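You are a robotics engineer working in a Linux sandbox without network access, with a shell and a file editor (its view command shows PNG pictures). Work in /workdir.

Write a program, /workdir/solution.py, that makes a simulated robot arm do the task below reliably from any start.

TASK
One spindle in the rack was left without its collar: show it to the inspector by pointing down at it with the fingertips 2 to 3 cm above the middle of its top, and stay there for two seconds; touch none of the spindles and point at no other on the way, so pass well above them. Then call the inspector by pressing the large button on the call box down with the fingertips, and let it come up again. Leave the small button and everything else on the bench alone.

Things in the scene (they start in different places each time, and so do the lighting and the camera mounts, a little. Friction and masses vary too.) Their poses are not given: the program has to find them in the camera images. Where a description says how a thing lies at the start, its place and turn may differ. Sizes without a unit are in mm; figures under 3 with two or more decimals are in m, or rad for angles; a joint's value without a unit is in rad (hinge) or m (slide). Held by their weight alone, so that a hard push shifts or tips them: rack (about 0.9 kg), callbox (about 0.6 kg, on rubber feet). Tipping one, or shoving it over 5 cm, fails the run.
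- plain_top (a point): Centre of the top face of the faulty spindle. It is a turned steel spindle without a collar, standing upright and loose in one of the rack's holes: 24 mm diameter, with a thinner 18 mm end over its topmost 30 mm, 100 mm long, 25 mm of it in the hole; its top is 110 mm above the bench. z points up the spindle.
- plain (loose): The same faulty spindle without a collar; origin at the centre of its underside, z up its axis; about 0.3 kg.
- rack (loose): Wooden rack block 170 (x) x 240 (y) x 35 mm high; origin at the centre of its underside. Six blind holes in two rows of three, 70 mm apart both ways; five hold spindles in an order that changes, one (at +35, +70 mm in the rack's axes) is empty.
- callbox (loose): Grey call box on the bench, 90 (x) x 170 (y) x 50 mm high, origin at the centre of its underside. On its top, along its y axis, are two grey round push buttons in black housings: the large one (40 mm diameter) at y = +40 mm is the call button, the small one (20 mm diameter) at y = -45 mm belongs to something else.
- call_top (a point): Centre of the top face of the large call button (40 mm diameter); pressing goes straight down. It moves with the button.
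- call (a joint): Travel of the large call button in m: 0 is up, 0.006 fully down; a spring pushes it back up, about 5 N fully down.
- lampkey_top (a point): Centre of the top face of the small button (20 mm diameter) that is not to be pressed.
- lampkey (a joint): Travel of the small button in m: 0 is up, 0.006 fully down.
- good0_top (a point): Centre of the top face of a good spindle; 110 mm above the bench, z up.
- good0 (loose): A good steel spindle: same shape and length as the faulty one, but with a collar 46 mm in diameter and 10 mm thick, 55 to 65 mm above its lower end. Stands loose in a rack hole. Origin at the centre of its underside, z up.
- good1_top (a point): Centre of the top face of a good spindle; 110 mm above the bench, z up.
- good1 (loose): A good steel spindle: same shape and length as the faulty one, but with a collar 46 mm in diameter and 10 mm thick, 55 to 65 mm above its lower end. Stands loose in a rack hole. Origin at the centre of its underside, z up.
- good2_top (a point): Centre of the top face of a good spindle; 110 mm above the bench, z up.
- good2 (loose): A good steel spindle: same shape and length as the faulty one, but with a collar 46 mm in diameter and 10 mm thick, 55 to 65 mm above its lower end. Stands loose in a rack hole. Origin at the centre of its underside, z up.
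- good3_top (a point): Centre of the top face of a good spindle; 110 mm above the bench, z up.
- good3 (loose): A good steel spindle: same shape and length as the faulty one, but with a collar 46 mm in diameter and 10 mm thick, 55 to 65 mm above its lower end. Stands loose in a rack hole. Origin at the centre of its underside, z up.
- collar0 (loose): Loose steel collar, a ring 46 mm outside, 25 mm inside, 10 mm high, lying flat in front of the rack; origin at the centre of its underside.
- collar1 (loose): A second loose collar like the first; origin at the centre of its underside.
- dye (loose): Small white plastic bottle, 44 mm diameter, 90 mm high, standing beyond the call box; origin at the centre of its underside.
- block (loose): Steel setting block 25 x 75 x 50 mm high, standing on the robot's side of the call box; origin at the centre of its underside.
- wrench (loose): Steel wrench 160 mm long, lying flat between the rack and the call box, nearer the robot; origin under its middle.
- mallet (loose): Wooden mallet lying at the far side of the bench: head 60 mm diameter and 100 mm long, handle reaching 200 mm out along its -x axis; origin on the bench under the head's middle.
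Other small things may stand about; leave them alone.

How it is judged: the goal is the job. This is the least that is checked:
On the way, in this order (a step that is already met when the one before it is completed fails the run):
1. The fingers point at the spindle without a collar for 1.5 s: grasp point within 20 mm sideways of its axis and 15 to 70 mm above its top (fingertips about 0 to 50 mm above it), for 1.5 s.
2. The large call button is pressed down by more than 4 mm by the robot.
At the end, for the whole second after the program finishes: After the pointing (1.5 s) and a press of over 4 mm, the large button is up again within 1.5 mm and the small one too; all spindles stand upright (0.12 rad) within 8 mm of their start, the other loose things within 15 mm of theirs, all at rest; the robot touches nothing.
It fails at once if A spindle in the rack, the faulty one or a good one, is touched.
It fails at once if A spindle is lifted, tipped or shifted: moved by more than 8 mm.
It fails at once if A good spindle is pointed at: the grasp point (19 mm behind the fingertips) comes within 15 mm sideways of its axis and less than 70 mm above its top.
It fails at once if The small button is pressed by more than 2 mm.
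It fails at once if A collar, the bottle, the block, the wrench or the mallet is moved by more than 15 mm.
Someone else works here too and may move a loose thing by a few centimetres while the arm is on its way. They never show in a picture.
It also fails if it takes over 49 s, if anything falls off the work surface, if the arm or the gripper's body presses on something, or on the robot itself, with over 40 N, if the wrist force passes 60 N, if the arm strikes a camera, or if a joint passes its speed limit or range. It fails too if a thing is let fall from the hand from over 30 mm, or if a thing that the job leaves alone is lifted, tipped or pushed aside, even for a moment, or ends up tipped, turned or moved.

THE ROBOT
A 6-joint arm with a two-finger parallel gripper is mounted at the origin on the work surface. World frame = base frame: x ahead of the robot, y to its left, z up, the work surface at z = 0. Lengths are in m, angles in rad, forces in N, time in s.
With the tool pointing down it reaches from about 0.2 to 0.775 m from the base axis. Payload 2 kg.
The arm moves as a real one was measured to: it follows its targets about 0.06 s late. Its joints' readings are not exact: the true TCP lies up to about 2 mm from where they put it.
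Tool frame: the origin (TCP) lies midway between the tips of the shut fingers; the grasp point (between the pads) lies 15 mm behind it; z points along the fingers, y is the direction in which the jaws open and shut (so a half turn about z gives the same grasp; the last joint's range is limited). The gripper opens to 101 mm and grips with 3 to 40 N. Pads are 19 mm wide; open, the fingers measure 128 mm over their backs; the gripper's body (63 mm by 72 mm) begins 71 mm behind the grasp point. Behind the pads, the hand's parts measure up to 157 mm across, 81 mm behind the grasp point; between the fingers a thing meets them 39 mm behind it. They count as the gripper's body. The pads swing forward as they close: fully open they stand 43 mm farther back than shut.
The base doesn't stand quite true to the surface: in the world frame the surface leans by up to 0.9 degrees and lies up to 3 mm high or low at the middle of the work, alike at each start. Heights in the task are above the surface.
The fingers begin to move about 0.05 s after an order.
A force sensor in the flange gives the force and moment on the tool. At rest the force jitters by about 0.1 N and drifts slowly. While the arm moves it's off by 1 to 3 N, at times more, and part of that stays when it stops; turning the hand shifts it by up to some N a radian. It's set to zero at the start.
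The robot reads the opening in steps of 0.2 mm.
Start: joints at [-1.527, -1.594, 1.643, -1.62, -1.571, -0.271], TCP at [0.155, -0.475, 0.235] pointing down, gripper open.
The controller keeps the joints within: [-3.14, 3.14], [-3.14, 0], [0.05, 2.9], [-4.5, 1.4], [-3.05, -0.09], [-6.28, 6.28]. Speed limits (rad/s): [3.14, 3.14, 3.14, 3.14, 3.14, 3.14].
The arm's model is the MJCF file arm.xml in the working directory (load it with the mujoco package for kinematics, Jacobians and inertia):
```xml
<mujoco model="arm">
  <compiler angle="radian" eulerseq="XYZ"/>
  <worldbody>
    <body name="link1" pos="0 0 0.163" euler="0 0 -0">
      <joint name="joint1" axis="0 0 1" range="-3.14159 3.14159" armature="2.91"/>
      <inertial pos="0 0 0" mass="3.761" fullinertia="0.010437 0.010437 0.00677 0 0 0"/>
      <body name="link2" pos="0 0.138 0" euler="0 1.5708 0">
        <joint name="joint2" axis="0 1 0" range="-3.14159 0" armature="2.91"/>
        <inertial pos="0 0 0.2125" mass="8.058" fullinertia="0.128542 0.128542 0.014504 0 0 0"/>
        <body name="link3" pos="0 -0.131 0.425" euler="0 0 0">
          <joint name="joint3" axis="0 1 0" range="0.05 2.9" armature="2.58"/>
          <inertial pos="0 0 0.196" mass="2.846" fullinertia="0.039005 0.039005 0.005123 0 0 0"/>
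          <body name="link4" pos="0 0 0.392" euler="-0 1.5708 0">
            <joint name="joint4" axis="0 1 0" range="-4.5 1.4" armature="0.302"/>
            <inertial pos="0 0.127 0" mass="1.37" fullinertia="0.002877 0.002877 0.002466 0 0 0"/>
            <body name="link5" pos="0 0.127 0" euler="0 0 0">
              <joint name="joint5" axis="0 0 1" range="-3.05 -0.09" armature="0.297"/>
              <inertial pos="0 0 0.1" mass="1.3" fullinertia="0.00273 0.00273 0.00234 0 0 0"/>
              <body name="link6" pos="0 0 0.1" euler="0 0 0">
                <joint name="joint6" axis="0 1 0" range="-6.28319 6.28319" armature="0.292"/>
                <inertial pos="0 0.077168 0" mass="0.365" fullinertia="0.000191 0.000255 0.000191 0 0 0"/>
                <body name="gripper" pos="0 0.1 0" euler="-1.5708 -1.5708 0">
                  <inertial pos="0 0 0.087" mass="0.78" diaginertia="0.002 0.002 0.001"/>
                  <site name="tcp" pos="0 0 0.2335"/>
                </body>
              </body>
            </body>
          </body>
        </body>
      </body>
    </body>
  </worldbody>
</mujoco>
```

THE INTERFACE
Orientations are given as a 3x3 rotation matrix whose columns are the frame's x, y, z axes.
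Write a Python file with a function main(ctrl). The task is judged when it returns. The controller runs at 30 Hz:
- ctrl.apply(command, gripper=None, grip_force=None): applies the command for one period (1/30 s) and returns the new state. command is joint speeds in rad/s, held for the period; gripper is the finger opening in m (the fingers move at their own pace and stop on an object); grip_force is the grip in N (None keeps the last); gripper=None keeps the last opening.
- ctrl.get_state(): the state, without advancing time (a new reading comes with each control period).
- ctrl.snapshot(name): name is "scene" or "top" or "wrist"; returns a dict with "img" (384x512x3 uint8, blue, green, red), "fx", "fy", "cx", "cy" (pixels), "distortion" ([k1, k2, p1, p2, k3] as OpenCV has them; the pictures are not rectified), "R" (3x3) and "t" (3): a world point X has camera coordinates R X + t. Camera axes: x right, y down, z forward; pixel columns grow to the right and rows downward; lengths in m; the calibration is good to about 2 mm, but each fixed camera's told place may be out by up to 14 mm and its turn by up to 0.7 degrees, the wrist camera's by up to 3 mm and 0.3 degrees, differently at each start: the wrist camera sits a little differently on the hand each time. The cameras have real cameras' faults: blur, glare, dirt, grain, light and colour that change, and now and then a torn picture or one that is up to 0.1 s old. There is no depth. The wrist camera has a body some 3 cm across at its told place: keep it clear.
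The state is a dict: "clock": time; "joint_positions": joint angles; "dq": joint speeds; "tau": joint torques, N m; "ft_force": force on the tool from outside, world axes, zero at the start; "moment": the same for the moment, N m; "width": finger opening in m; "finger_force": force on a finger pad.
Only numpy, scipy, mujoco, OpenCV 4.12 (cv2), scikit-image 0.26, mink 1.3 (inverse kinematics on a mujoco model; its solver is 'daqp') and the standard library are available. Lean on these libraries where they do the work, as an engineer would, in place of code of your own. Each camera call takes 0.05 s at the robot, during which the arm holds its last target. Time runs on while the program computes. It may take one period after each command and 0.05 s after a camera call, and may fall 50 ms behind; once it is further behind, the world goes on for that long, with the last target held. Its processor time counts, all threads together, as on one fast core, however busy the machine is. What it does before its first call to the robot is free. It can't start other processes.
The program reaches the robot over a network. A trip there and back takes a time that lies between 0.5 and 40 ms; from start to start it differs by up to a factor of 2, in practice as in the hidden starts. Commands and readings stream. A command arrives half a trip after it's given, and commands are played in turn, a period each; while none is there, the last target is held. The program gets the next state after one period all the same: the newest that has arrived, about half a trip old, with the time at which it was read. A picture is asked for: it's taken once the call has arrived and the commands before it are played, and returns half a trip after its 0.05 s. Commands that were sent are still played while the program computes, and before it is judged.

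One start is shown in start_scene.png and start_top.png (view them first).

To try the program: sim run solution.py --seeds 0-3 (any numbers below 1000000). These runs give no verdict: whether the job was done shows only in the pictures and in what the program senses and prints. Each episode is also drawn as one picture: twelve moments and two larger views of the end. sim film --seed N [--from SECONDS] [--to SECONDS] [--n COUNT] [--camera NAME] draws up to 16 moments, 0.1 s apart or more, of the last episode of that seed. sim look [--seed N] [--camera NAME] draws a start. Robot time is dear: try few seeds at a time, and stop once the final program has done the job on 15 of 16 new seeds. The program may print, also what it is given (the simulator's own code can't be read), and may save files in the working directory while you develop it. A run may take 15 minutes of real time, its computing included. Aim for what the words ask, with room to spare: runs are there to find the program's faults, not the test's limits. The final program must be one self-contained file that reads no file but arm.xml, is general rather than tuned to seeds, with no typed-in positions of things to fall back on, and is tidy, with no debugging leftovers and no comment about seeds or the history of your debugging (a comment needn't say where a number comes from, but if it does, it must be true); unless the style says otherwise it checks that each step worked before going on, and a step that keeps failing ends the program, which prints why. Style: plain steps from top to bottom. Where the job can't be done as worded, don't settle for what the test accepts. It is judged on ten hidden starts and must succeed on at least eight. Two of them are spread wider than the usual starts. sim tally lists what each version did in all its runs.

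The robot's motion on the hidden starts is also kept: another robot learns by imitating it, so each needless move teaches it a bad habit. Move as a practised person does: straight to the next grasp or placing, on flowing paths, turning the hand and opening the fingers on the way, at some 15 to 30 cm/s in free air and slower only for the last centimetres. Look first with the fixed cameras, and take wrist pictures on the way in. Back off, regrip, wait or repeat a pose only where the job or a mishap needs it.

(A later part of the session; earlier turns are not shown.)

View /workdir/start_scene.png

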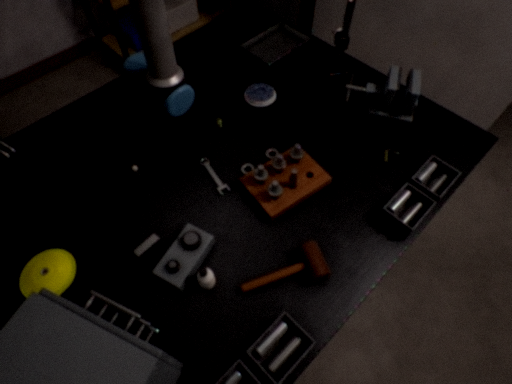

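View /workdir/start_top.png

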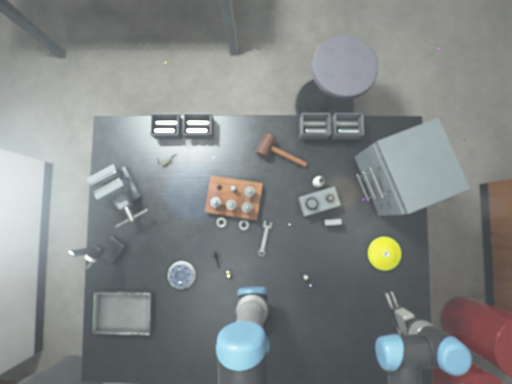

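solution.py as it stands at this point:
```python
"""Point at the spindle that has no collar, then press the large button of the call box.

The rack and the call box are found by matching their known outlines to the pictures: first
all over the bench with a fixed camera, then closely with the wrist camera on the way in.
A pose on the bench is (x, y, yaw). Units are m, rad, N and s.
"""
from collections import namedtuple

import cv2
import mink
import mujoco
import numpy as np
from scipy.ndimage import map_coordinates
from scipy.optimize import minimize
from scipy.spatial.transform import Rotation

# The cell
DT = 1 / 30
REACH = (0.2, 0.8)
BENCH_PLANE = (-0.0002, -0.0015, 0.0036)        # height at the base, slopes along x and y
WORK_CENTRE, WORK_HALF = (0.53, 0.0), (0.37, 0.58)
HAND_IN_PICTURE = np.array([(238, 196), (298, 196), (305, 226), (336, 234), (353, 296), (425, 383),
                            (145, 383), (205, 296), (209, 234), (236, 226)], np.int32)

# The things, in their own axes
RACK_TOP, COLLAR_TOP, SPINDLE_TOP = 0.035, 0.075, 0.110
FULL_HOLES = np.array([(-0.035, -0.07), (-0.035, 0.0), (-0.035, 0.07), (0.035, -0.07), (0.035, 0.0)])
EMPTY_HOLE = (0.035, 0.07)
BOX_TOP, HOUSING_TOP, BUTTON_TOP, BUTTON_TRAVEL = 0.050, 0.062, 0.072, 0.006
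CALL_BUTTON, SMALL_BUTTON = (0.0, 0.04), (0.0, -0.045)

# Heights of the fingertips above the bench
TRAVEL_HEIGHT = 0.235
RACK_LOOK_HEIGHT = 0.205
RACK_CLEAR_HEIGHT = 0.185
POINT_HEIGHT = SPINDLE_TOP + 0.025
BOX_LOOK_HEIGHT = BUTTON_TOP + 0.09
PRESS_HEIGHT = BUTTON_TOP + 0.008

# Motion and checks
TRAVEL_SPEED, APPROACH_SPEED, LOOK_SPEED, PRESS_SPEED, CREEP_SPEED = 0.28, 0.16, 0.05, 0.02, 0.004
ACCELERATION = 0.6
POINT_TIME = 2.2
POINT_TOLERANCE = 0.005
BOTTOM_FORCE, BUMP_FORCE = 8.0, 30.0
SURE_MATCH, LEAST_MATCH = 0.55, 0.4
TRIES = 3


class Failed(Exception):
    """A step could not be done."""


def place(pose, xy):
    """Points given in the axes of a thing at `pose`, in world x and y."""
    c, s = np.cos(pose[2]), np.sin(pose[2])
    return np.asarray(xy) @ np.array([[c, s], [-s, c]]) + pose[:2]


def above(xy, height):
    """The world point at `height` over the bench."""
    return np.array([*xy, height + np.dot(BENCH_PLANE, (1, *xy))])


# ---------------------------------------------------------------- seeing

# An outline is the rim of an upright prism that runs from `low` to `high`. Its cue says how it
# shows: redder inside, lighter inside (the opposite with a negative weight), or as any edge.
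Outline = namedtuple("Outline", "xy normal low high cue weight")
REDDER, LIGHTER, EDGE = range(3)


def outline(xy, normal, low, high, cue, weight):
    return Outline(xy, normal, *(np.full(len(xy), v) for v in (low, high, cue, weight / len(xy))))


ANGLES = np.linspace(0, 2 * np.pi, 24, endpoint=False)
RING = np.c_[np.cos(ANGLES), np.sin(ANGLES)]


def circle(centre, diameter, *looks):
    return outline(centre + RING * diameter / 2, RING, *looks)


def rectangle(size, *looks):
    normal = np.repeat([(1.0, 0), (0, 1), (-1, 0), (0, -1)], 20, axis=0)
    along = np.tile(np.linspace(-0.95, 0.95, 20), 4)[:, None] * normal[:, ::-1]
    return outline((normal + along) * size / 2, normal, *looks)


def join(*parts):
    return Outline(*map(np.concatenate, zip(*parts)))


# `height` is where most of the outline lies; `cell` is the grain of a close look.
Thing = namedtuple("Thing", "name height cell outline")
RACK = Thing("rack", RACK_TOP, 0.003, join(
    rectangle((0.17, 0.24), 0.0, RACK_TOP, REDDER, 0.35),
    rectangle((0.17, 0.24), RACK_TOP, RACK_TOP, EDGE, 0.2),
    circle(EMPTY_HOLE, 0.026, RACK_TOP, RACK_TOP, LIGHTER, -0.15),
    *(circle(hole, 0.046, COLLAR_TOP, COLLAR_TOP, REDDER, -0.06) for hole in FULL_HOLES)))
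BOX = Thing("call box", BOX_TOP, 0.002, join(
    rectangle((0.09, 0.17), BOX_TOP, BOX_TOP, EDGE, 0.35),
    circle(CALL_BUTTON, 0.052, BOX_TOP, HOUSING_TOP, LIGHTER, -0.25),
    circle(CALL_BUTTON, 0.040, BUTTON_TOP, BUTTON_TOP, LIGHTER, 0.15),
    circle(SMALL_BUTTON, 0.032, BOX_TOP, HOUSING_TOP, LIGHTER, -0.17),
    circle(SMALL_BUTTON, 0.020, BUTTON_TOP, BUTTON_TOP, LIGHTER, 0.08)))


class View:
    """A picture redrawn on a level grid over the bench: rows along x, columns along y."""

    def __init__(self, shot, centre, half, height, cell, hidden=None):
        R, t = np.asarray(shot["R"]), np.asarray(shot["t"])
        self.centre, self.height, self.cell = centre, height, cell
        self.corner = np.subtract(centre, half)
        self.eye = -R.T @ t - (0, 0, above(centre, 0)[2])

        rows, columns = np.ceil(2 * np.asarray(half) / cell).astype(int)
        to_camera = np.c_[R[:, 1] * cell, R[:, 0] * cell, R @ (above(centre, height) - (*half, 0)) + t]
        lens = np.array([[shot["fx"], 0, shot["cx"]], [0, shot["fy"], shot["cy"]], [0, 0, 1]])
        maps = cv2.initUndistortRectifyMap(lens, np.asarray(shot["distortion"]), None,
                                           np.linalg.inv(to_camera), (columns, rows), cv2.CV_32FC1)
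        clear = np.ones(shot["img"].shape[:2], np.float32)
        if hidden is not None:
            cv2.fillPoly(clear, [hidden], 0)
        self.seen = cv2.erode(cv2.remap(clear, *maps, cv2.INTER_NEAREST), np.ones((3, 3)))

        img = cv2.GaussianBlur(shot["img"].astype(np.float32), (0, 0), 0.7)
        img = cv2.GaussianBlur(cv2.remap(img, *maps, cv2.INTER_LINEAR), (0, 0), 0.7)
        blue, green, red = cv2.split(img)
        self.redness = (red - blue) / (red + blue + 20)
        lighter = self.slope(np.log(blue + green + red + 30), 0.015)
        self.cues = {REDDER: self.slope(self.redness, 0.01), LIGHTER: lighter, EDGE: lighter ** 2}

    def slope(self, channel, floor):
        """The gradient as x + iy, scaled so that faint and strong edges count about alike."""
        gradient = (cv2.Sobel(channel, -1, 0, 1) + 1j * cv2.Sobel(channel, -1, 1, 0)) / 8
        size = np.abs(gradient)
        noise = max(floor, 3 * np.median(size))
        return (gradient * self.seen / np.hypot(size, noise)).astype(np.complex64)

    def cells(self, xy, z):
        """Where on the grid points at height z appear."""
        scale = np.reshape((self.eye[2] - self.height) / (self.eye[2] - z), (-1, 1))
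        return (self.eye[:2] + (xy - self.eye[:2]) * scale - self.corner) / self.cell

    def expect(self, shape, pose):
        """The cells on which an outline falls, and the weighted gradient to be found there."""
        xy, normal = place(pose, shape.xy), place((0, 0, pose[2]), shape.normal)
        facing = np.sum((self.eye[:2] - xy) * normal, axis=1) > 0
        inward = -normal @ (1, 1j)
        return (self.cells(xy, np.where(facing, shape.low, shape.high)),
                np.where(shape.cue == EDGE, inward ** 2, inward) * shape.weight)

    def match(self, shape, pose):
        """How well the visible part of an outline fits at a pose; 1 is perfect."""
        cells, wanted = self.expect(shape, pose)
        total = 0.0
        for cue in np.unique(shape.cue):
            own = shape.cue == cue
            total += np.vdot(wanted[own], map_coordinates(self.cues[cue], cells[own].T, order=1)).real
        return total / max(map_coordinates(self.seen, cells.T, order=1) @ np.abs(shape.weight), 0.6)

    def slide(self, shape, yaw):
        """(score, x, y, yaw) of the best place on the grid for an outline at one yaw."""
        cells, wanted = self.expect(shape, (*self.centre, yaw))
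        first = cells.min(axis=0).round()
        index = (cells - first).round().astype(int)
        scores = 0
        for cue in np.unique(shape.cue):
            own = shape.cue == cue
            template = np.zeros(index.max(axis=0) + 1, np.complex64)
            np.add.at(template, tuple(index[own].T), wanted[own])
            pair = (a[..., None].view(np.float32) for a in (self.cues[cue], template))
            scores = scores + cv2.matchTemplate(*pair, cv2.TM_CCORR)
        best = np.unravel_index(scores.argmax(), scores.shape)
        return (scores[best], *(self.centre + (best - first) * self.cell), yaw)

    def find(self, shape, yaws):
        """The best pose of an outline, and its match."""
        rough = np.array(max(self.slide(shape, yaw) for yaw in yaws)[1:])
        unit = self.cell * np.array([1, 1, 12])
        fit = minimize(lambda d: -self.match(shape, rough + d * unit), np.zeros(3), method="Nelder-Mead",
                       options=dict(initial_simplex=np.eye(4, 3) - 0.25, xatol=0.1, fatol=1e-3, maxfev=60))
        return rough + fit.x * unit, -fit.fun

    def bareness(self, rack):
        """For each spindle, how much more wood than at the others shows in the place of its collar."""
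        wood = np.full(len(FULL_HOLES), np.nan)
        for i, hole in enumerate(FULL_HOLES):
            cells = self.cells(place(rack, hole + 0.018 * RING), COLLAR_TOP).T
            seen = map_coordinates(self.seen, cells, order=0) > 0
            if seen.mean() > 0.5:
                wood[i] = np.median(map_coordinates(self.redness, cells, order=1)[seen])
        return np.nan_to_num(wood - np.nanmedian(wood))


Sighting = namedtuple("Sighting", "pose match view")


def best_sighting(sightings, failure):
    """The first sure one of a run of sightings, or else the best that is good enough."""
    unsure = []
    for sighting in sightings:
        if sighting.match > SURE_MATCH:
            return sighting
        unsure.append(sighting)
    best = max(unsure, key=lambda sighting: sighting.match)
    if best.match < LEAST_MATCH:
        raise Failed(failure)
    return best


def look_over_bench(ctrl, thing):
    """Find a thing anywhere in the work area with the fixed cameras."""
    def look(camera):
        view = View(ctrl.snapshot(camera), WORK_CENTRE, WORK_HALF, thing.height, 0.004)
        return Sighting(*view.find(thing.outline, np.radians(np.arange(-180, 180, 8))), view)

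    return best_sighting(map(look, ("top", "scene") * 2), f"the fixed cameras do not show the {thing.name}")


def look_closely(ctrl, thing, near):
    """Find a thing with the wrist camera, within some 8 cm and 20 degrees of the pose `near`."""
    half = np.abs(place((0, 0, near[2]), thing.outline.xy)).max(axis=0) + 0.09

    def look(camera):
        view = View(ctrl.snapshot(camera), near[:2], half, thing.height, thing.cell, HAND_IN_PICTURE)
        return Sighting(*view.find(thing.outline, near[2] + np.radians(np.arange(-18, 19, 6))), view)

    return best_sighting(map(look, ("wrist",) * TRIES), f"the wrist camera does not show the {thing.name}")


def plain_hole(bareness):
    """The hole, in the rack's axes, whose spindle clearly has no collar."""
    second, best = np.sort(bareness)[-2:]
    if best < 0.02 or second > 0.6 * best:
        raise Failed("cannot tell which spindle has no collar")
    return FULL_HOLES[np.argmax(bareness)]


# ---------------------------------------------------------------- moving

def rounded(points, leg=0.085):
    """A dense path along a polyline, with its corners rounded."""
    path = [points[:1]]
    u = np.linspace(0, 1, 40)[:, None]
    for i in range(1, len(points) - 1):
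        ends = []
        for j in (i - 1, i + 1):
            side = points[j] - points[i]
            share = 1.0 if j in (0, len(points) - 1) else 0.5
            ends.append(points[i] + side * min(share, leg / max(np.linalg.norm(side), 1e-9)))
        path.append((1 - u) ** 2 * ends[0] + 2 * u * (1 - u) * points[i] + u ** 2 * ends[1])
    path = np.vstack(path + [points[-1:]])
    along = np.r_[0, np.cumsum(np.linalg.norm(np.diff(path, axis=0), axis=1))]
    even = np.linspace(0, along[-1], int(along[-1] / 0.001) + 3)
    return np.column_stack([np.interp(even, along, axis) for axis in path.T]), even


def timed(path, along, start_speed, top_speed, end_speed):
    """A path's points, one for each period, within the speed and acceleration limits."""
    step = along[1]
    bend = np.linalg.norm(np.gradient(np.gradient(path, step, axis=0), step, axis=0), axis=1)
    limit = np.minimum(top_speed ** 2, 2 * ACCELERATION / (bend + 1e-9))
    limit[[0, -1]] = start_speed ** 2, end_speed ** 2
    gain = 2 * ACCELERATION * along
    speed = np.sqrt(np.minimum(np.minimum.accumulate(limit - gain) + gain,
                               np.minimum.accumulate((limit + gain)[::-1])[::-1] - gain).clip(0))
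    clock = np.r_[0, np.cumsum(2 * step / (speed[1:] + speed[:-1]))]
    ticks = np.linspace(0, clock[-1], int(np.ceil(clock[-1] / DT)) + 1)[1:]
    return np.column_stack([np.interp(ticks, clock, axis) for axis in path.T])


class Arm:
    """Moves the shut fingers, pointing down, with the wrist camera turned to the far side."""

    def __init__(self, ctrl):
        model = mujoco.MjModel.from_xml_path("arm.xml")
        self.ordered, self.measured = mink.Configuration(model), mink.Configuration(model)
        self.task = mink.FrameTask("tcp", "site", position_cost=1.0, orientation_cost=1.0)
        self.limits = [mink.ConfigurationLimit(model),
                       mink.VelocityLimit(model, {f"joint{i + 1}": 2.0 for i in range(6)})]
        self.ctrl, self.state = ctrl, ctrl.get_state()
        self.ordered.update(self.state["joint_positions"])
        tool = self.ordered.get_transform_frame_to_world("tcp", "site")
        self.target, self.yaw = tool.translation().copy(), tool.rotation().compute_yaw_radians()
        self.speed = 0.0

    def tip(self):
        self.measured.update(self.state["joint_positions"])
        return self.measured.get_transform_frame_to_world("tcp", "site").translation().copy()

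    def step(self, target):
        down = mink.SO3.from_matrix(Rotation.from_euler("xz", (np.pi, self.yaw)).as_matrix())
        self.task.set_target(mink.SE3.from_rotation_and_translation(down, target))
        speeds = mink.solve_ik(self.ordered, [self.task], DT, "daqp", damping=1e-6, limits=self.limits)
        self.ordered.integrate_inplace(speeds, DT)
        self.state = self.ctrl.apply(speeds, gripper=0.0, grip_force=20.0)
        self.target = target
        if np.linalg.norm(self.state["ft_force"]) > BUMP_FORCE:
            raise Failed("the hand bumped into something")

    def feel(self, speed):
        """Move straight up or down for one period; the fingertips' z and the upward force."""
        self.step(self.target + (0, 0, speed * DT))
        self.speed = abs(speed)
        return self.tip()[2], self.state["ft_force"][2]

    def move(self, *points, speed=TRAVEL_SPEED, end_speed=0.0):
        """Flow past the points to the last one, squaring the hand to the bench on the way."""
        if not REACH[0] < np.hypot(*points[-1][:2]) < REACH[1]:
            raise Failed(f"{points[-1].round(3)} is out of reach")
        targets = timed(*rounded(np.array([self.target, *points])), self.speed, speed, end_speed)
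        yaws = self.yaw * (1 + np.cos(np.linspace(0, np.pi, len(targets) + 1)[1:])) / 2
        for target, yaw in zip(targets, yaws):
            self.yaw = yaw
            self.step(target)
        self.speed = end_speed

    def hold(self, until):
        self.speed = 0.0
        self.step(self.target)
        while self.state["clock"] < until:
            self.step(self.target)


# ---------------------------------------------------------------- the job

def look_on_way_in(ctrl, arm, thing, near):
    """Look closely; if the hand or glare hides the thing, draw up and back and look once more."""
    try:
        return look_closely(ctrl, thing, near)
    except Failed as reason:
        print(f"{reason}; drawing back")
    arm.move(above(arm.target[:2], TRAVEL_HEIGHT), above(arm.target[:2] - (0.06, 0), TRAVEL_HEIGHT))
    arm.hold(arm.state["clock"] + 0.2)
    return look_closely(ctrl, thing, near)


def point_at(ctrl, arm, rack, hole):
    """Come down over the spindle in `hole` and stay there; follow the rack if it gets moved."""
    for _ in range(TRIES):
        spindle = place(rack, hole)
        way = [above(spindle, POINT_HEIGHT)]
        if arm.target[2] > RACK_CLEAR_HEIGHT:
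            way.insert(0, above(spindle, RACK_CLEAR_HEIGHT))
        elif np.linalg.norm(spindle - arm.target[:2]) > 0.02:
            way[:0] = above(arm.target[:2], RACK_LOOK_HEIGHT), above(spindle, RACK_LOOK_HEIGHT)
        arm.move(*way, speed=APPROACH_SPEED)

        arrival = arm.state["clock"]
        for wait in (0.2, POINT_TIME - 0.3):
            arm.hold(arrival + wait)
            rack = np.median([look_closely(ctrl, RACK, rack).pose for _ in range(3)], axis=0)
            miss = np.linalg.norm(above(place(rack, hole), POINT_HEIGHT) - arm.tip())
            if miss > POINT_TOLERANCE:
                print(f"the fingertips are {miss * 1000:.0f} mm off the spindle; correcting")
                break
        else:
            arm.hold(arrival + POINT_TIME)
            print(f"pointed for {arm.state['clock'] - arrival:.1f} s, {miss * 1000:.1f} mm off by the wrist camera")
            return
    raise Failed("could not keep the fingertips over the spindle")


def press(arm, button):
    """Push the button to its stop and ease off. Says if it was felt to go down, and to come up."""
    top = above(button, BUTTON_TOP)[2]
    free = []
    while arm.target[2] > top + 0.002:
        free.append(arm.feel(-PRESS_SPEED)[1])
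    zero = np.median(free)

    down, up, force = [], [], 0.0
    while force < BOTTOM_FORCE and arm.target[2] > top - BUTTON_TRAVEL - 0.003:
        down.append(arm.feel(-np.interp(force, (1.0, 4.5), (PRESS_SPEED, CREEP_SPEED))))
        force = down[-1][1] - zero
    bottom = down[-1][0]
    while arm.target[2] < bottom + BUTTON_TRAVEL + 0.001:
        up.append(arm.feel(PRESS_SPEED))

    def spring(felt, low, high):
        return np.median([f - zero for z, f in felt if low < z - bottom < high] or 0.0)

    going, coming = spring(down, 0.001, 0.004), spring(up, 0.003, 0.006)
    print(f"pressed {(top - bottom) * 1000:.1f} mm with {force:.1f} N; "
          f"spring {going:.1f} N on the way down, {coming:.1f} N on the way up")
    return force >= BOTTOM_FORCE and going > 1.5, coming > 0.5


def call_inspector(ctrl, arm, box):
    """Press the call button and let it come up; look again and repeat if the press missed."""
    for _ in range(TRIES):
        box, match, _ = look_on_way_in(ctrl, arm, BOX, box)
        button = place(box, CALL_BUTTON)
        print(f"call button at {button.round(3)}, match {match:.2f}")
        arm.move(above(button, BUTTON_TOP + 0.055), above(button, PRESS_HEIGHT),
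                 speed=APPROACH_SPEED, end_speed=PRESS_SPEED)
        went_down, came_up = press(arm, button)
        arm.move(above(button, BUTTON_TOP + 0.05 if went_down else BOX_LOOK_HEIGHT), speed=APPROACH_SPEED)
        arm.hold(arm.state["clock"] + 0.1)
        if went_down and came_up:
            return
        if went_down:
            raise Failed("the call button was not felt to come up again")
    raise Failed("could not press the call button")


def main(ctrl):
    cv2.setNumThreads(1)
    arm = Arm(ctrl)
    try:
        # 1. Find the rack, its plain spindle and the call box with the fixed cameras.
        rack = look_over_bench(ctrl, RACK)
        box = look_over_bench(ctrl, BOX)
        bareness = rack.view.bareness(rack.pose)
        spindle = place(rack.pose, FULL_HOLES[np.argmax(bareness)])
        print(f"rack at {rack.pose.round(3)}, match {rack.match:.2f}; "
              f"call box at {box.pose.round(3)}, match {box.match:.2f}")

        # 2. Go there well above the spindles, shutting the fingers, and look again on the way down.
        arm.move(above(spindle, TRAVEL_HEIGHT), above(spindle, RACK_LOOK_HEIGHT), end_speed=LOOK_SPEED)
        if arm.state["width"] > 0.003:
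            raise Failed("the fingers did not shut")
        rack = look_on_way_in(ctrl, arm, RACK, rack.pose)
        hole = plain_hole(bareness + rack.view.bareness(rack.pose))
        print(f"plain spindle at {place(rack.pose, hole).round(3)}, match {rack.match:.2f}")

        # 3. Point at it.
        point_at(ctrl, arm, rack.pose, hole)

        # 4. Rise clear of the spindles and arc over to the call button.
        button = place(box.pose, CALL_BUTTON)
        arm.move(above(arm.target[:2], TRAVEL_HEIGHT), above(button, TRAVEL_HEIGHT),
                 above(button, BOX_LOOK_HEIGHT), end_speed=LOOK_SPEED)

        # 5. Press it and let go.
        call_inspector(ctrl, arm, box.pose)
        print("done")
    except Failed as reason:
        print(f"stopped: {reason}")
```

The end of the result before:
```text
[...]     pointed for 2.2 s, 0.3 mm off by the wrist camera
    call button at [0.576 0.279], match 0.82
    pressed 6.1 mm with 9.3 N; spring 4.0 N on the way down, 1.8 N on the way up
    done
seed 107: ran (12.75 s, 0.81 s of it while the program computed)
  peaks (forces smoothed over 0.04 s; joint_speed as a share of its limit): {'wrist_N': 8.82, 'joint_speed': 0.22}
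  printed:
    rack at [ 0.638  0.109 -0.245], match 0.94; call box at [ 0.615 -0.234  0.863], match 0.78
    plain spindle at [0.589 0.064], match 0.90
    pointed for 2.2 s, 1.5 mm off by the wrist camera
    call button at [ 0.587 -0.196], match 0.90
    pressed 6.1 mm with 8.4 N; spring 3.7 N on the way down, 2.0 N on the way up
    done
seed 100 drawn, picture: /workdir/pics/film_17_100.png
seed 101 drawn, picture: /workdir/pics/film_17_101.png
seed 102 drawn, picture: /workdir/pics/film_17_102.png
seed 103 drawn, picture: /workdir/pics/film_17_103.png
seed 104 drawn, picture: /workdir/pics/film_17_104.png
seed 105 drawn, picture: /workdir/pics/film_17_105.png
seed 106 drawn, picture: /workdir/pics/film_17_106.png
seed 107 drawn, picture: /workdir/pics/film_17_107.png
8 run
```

```bash
cd /workdir; cat > mont.sh <<'E'
rm -rf m; mkdir m
for s in "$@"; do p=$(sim film --seed $s --from 5.4 --to 11.6 --n 2 --camera wrist | grep -o '/workdir/[^ ]*png'); cp $p m/$s.png; done
python -c "
import cv2,glob,numpy as np
a=[cv2.imread(f) for f in sorted(glob.glob('m/*.png'))]; print(a[0].shape)
a=[cv2.resize(i,None,fx=900/i.shape[1],fy=900/i.shape[1]) for i in a]
cv2.imwrite('v.png',np.vstack([np.hstack(a[i:i+2]) for i in range(0,len(a),2)]))"
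E
bash mont.sh $(seq 100 107)
```

View /workdir/v.png

```text
(450, 1200, 3)
```

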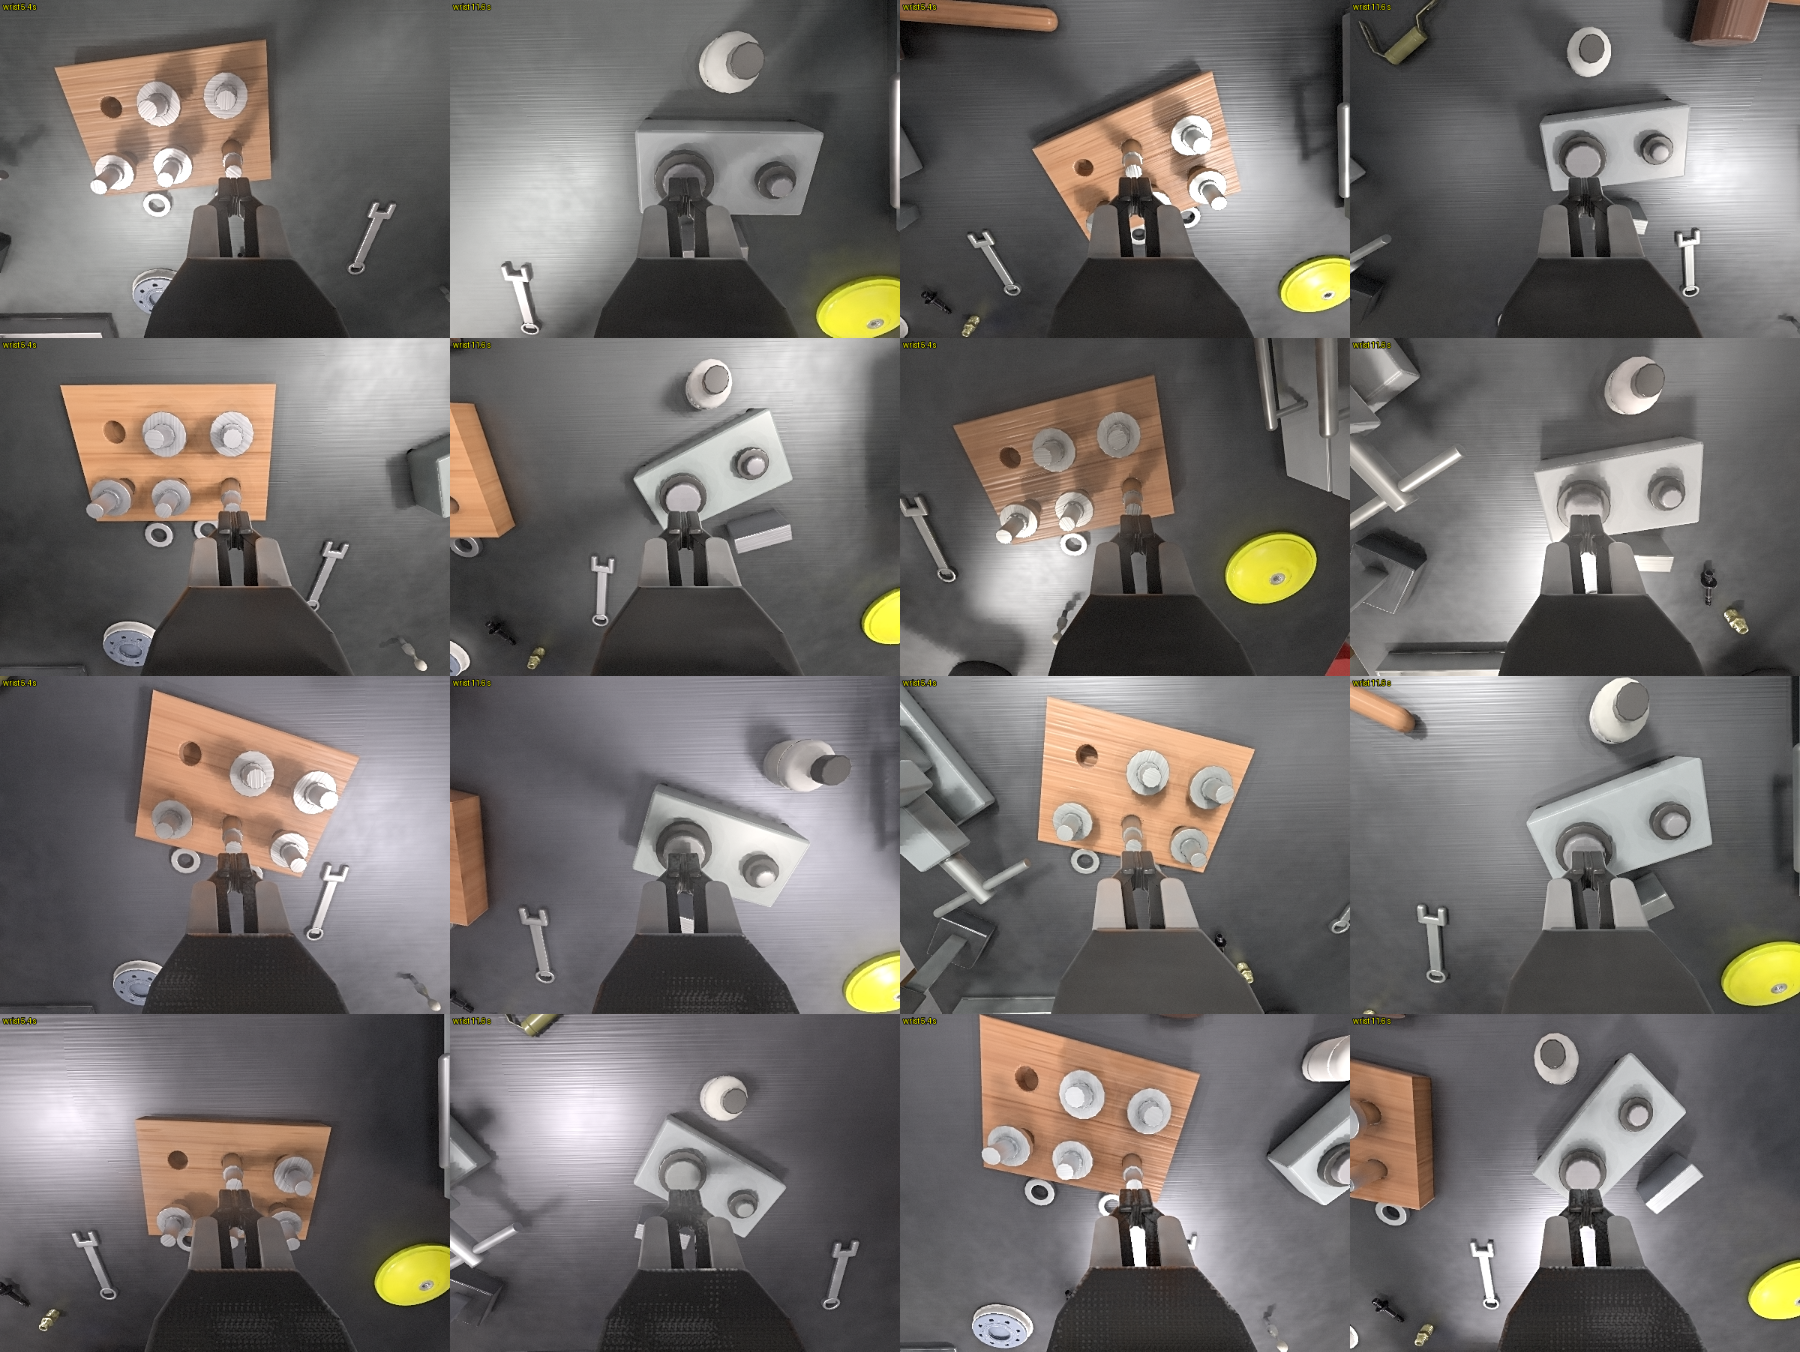

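```bash
cd /workdir; sim run solution.py --seeds 108-115 | grep -v drawn; bash mont.sh $(seq 108 115); sim tally
```

View /workdir/v.png

```text
seed 108: ran (14.0 s, 0.86 s of it while the program computed)
  peaks (forces smoothed over 0.04 s; joint_speed as a share of its limit): {'wrist_N': 8.59, 'joint_speed': 0.27}
  printed:
    rack at [ 0.504  0.218 -0.143], match 0.92; call box at [ 0.488 -0.282  0.511], match 0.77
    plain spindle at [0.467 0.23 ], match 0.93
    pointed for 2.2 s, 0.9 mm off by the wrist camera
    call button at [ 0.466 -0.239], match 0.89
    pressed 6.1 mm with 8.7 N; spring 4.2 N on the way down, 2.4 N on the way up
    done
seed 109: ran (13.19 s, 0.85 s of it while the program computed)
  peaks (forces smoothed over 0.04 s; joint_speed as a share of its limit): {'wrist_N': 8.46, 'joint_speed': 0.21}
  printed:
    rack at [ 0.47  -0.401 -0.335], match 0.85; call box at [0.465 0.288 0.545], match 0.78
    plain spindle at [ 0.506 -0.392], match 0.76
    pointed for 2.2 s, 0.3 mm off by the wrist camera
    call button at [0.451 0.34 ], match 0.86
    pressed 6.0 mm with 8.0 N; spring 3.1 N on the way down, 1.5 N on the way up
    done
seed 110: ran (13.02 s, 0.88 s of it while the program computed)
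  peaks (forces smoothed over 0.04 s; joint_speed as a share of its limit): {'wrist_N': 9.94, 'joint_speed': 0.18}
  printed:
    rack at [ 0.502 -0.205  0.058], match 0.87; call box at [0.522 0.287 0.062], match 0.80
    plain spindle at [ 0.491 -0.274], match 0.89
    pointed for 2.2 s, 0.9 mm off by the wrist camera
    call button at [0.544 0.33 ], match 0.91
    pressed 6.1 mm with 9.2 N; spring 3.7 N on the way down, 2.3 N on the way up
    done
seed 111: ran (14.11 s, 0.9 s of it while the program computed)
  peaks (forces smoothed over 0.04 s; joint_speed as a share of its limit): {'wrist_N': 8.24, 'joint_speed': 0.23}
  printed:
    rack at [0.578 0.271 0.411], match 0.94; call box at [ 0.617 -0.235  0.376], match 0.75
    plain spindle at [0.634 0.237], match 0.86
    pointed for 2.2 s, 0.8 mm off by the wrist camera
    call button at [ 0.601 -0.184], match 0.79
    pressed 6.1 mm with 8.1 N; spring 3.9 N on the way down, 1.8 N on the way up
    done
seed 112: ran (13.57 s, 0.77 s of it while the program computed)
  peaks (forces smoothed over 0.04 s; joint_speed as a share of its limit): {'wrist_N': 9.99, 'joint_speed': 0.25}
  printed:
    rack at [ 0.526  0.274 -0.575], match 0.91; call box at [ 0.53  -0.164 -0.122], match 0.74
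    plain spindle at [0.554 0.236], match 0.91
    pointed for 2.2 s, 0.3 mm off by the wrist camera
    call button at [ 0.534 -0.14 ], match 0.86
    pressed 6.2 mm with 9.1 N; spring 3.6 N on the way down, 1.2 N on the way up
    done
seed 113: ran (13.34 s, 0.8 s of it while the program computed)
  peaks (forces smoothed over 0.04 s; joint_speed as a share of its limit): {'wrist_N': 9.32, 'joint_speed': 0.25}
  printed:
    rack at [ 0.583  0.19  -0.022], match 0.94; call box at [ 0.581 -0.176 -0.567], match 0.79
    plain spindle at [0.539 0.182], match 0.90
    pointed for 2.2 s, 1.7 mm off by the wrist camera
    call button at [ 0.593 -0.15 ], match 0.79
    pressed 6.2 mm with 8.7 N; spring 3.7 N on the way down, 2.0 N on the way up
    done
seed 114: ran (12.58 s, 0.78 s of it while the program computed)
  peaks (forces smoothed over 0.04 s; joint_speed as a share of its limit): {'wrist_N': 9.97, 'joint_speed': 0.18}
  printed:
    rack at [ 0.562 -0.325  0.286], match 0.93; call box at [0.544 0.106 0.208], match 0.75
    plain spindle at [ 0.605 -0.3  ], match 0.91
    pointed for 2.2 s, 1.3 mm off by the wrist camera
    call button at [0.547 0.16 ], match 0.90
    pressed 6.2 mm with 9.5 N; spring 3.2 N on the way down, 1.4 N on the way up
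    done
seed 115: ran (13.27 s, 0.86 s of it while the program computed)
  peaks (forces smoothed over 0.04 s; joint_speed as a share of its limit): {'wrist_N': 9.18, 'joint_speed': 0.19}
  printed:
    rack at [ 0.507 -0.317  0.277], match 0.88; call box at [0.542 0.349 0.436], match 0.68
    plain spindle at [ 0.48  -0.328], match 0.93
    pointed for 2.2 s, 0.9 mm off by the wrist camera
    call button at [0.534 0.386], match 0.91
    pressed 6.0 mm with 8.5 N; spring 4.0 N on the way down, 1.7 N on the way up
    done
8 run
(450, 1200, 3)
version 1, grab.py: 2 runs, on seeds 0-1; peak wrist force 0 N, highest fall 0 mm, largest shift of a thing to be left alone 0 mm
version 2, cal.py: 1 runs, on seeds 0; peak wrist force 9 N, highest fall 0 mm, largest shift of a thing to be left alone 0 mm
version 3, dev.py: 4 runs, on seeds 0-3; peak wrist force 9 N, highest fall 0 mm, largest shift of a thing to be left alone 0 mm
version 4, dev1.py: 1 runs, on seeds 11; peak wrist force 10 N, highest fall 0 mm, largest shift of a thing to be left alone 0 mm
version 5, dev2.py: 1 runs, on seeds 9; peak wrist force 10 N, highest fall 0 mm, largest shift of a thing to be left alone 0 mm
version 6, solution.py as it stands: 16 runs, on seeds 100-115; peak wrist force 10 N, highest fall 0 mm, largest shift of a thing to be left alone 0 mm
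```

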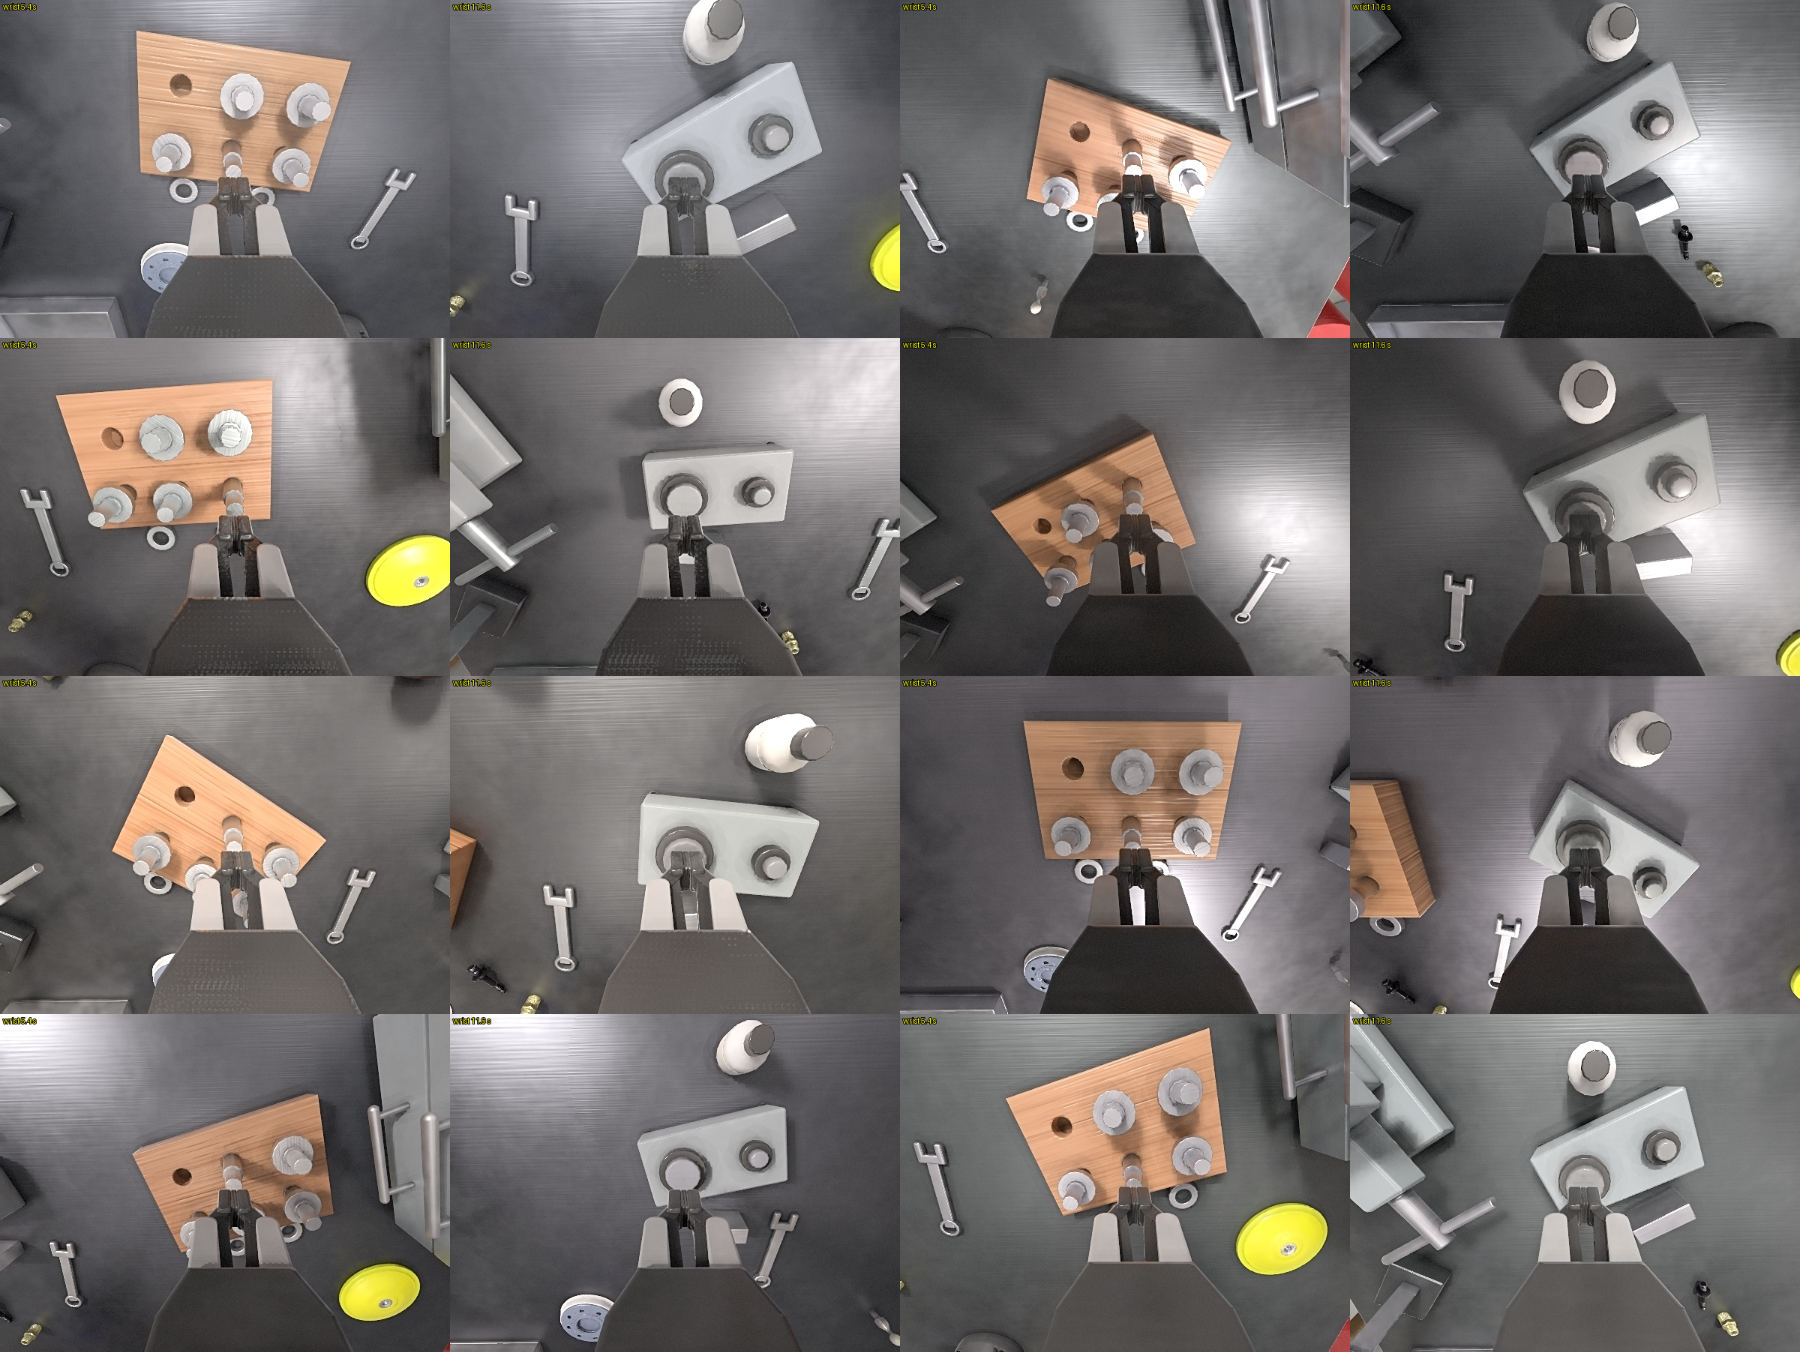

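```bash
cd /workdir; cat > sv.py <<'E'
import subprocess,cv2,pickle,glob,os,numpy as np
from solution import *
cal=pickle.load(open(sorted(glob.glob('data/g*'))[0],'rb'))['top'][0]
R=[]
for s in range(200,360):
    p=subprocess.run(['sim','look','--seed',str(s),'--camera','top'],capture_output=True,text=True).stdout.split()[-1]; os.rename(p,'looks/top_%d.png'%s)
    c=dict(cal,img=cv2.imread('looks/top_%d.png'%s)); row=[s]
    for th in (RACK,BOX):
        v=View(c,WORK_CENTRE,WORK_HALF,th.height,.004); p,m=v.find(th.outline,np.radians(np.arange(-180,180,8)))
        ext=np.abs(place(p,th.outline.xy)-WORK_CENTRE).max(0); row+=[*p,m,(np.array(WORK_HALF)-ext).min()]
        if th is RACK: b=np.sort(v.bareness(p))[-2:]
    R.append(row+list(b))
R=np.array(R); np.set_printoptions(precision=3,suppress=True,linewidth=200)
print('seed rack(x y yaw match margin) box(x y yaw match margin) second best');print(R.min(0));print(R.max(0))
print(R[(R[:,4]<.7)|(R[:,9]<.55)|(R[:,5]<.05)|(R[:,10]<.05)|(abs(R[:,3])>1.1)|(abs(R[:,8])>1.1)|(R[:,11]>.3*R[:,12])])
E
python sv.py
```

```text
seed rack(x y yaw match margin) box(x y yaw match margin) second best
[200.      0.428  -0.371  -3.013   0.672   0.066   0.431  -0.363  -0.751   0.547   0.124   0.      0.029]
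[359.      0.688   0.367   0.697   0.952   0.268   0.693   0.357   0.809   0.819   0.313   0.036   0.236]
[[241.      0.567  -0.264  -0.338   0.811   0.176   0.567   0.228   0.356   0.547   0.257   0.01    0.152]
 [248.      0.478   0.323   0.3     0.682   0.118   0.464  -0.359  -0.279   0.801   0.128   0.      0.042]
 [297.      0.581  -0.217  -3.013   0.672   0.22    0.58    0.227  -0.024   0.753   0.267   0.001   0.087]
 [346.      0.506   0.245  -0.584   0.681   0.19    0.531  -0.155   0.47    0.727   0.292   0.002   0.058]]
```

```bash
cd /workdir; python - <<'E'
import cv2,pickle,glob,numpy as np
from solution import *
np.set_printoptions(precision=3,suppress=True,linewidth=200)
cal=pickle.load(open(sorted(glob.glob('data/g*'))[0],'rb'))['top'][0]
L=[]
for f in glob.glob('looks/top_*'):
    v=View(dict(cal,img=cv2.imread(f)),WORK_CENTRE,WORK_HALF,RACK.height,.004)
    p,m=v.find(RACK.outline,np.radians(np.arange(-64,65,8))); 
    mf=v.match(RACK.outline,p+(0,0,np.pi)); b=v.bareness(p)
    L.append((m-mf,b.max(),m,b.argmax(),int(f[10:-4])))
L=np.array(sorted(L)); print(L[:10]); B=L[L[:,1].argsort()]; print(B[:5])
ss=[int(x) for x in list(L[:3,4])+list(B[:3,4])]; print(ss)
a=[cv2.resize(cv2.imread('looks/top_%d.png'%s)[130:280,160:360],None,fx=3,fy=3,interpolation=cv2.INTER_CUBIC) for s in ss]
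cv2.imwrite('v.png',np.vstack([np.hstack(a[:3]),np.hstack(a[3:])]))
E
```

View /workdir/v.png

```text
[[  0.046   0.128   0.786   0.    301.   ]
 [  0.07    0.203   0.922   0.    325.   ]
 [  0.071   0.17    0.909   0.    253.   ]
 [  0.073   0.157   0.927   0.    338.   ]
 [  0.074   0.182   0.907   0.     33.   ]
 [  0.081   0.033   0.742   0.    297.   ]
 [  0.084   0.199   0.922   0.    256.   ]
 [  0.09    0.175   0.924   0.    230.   ]
 [  0.093   0.089   0.916   0.    274.   ]
 [  0.098   0.201   0.94    0.    242.   ]]
[[  0.208   0.02    0.781   1.     39.   ]
 [  0.162   0.029   0.729   3.    347.   ]
 [  0.081   0.033   0.742   0.    297.   ]
 [  0.175   0.042   0.682   4.    248.   ]
 [  0.181   0.046   0.745   4.    340.   ]]
[301, 325, 253, 39, 347, 297]
```

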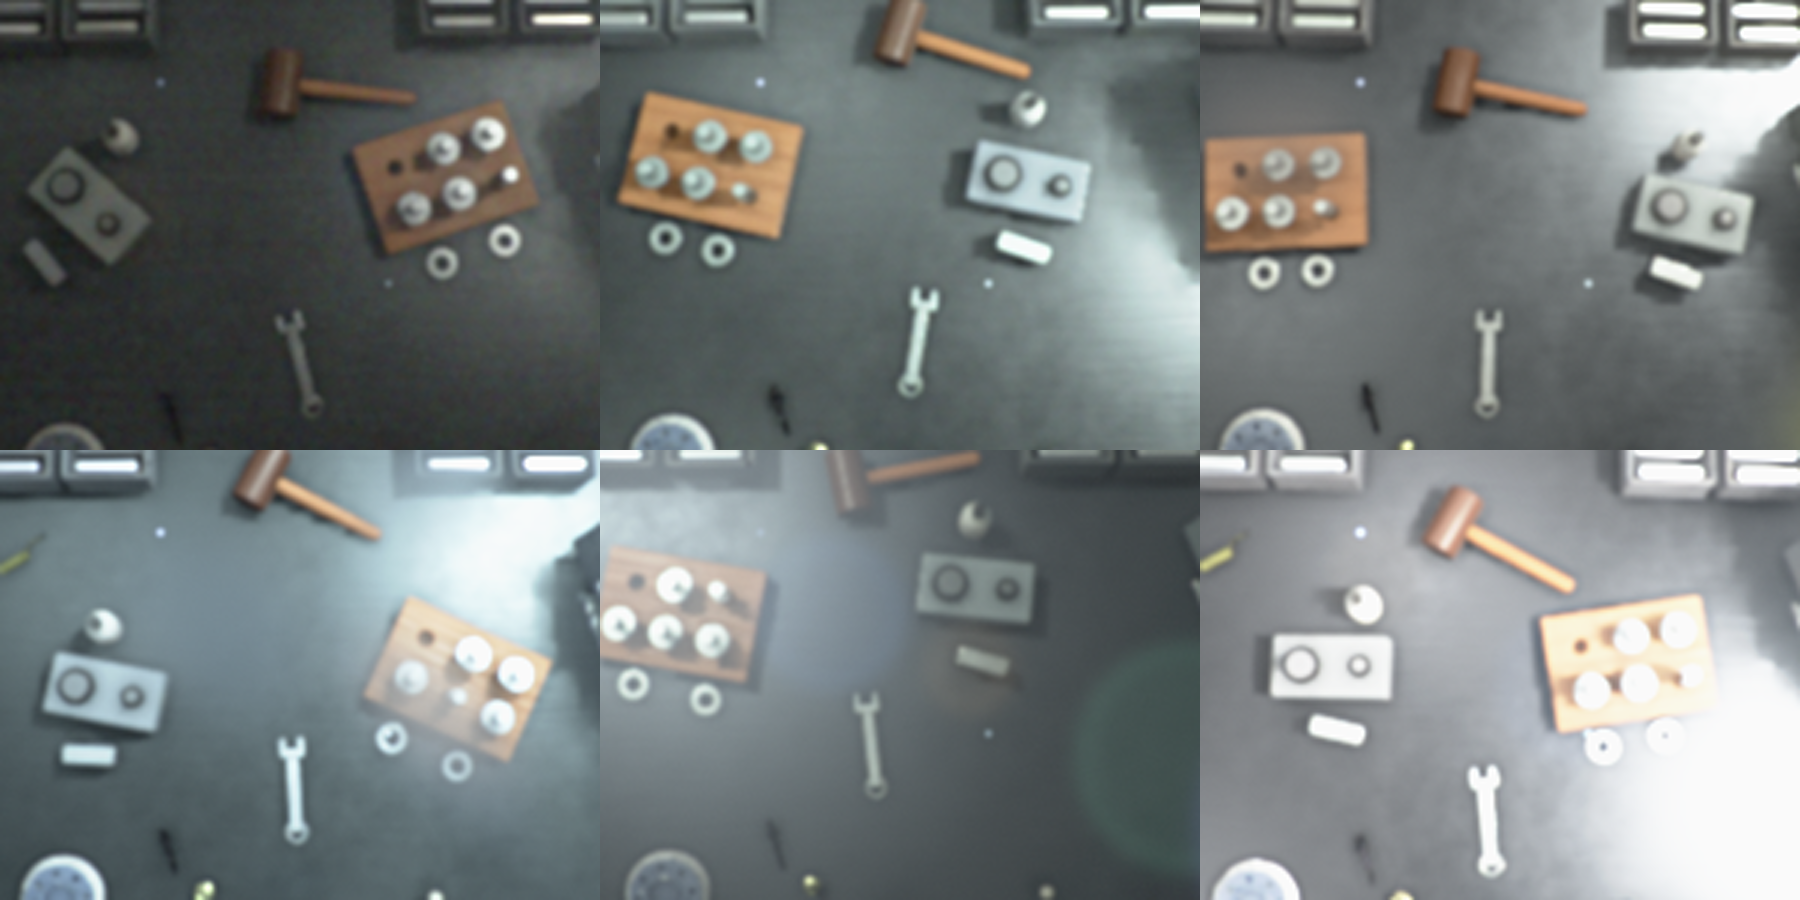

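```bash
cd /workdir; python - <<'E'
s=open('solution.py').read()
a="""        return Sighting(*view.find(thing.outline, np.radians(np.arange(-180, 180, 8))), view)
"""
b="""        pose, match = view.find(thing.outline, np.radians(np.arange(-180, 180, 7.5)))
        # Both things look much alike after half a turn, so compare the two ways round.
        turned = pose - (0, 0, np.copysign(np.pi, pose[2]))
        return max(Sighting(pose, match, view), Sighting(turned, view.match(thing.outline, turned), view),
                   key=lambda sighting: sighting.match)
"""
assert s.count(a)==1
open('solution.py','w').write(s.replace(a,b))
E
python - <<'E'
import cv2,pickle,glob,numpy as np
from solution import *
np.set_printoptions(precision=3,suppress=True,linewidth=200)
cal=pickle.load(open(sorted(glob.glob('data/g*'))[0],'rb'))
class C:
    def __init__(s,n,f): s.c=dict(cal[n][0],img=cv2.imread(f))
    def snapshot(s,n): return s.c
for n in ('top','scene'):
    R=[]
    for f in glob.glob('looks/%s_*'%n):
        r=look_over_bench(C(n,f),RACK); b=look_over_bench(C(n,f),BOX)
        R.append([*r.pose,r.match,*b.pose,b.match])
    R=np.array(R); print(n,len(R)); print(R.min(0)); print(R.max(0))
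E
```

```text
top 200
[ 0.429 -0.371 -0.856  0.681  0.431 -0.363 -0.746  0.436]
[0.706 0.367 0.697 0.952 0.711 0.357 0.81  0.819]
scene 20
[ 0.435 -0.326 -0.731  0.463  0.433 -0.342 -0.607  0.474]
[0.679 0.284 0.386 0.831 0.651 0.354 0.725 0.8  ]
```

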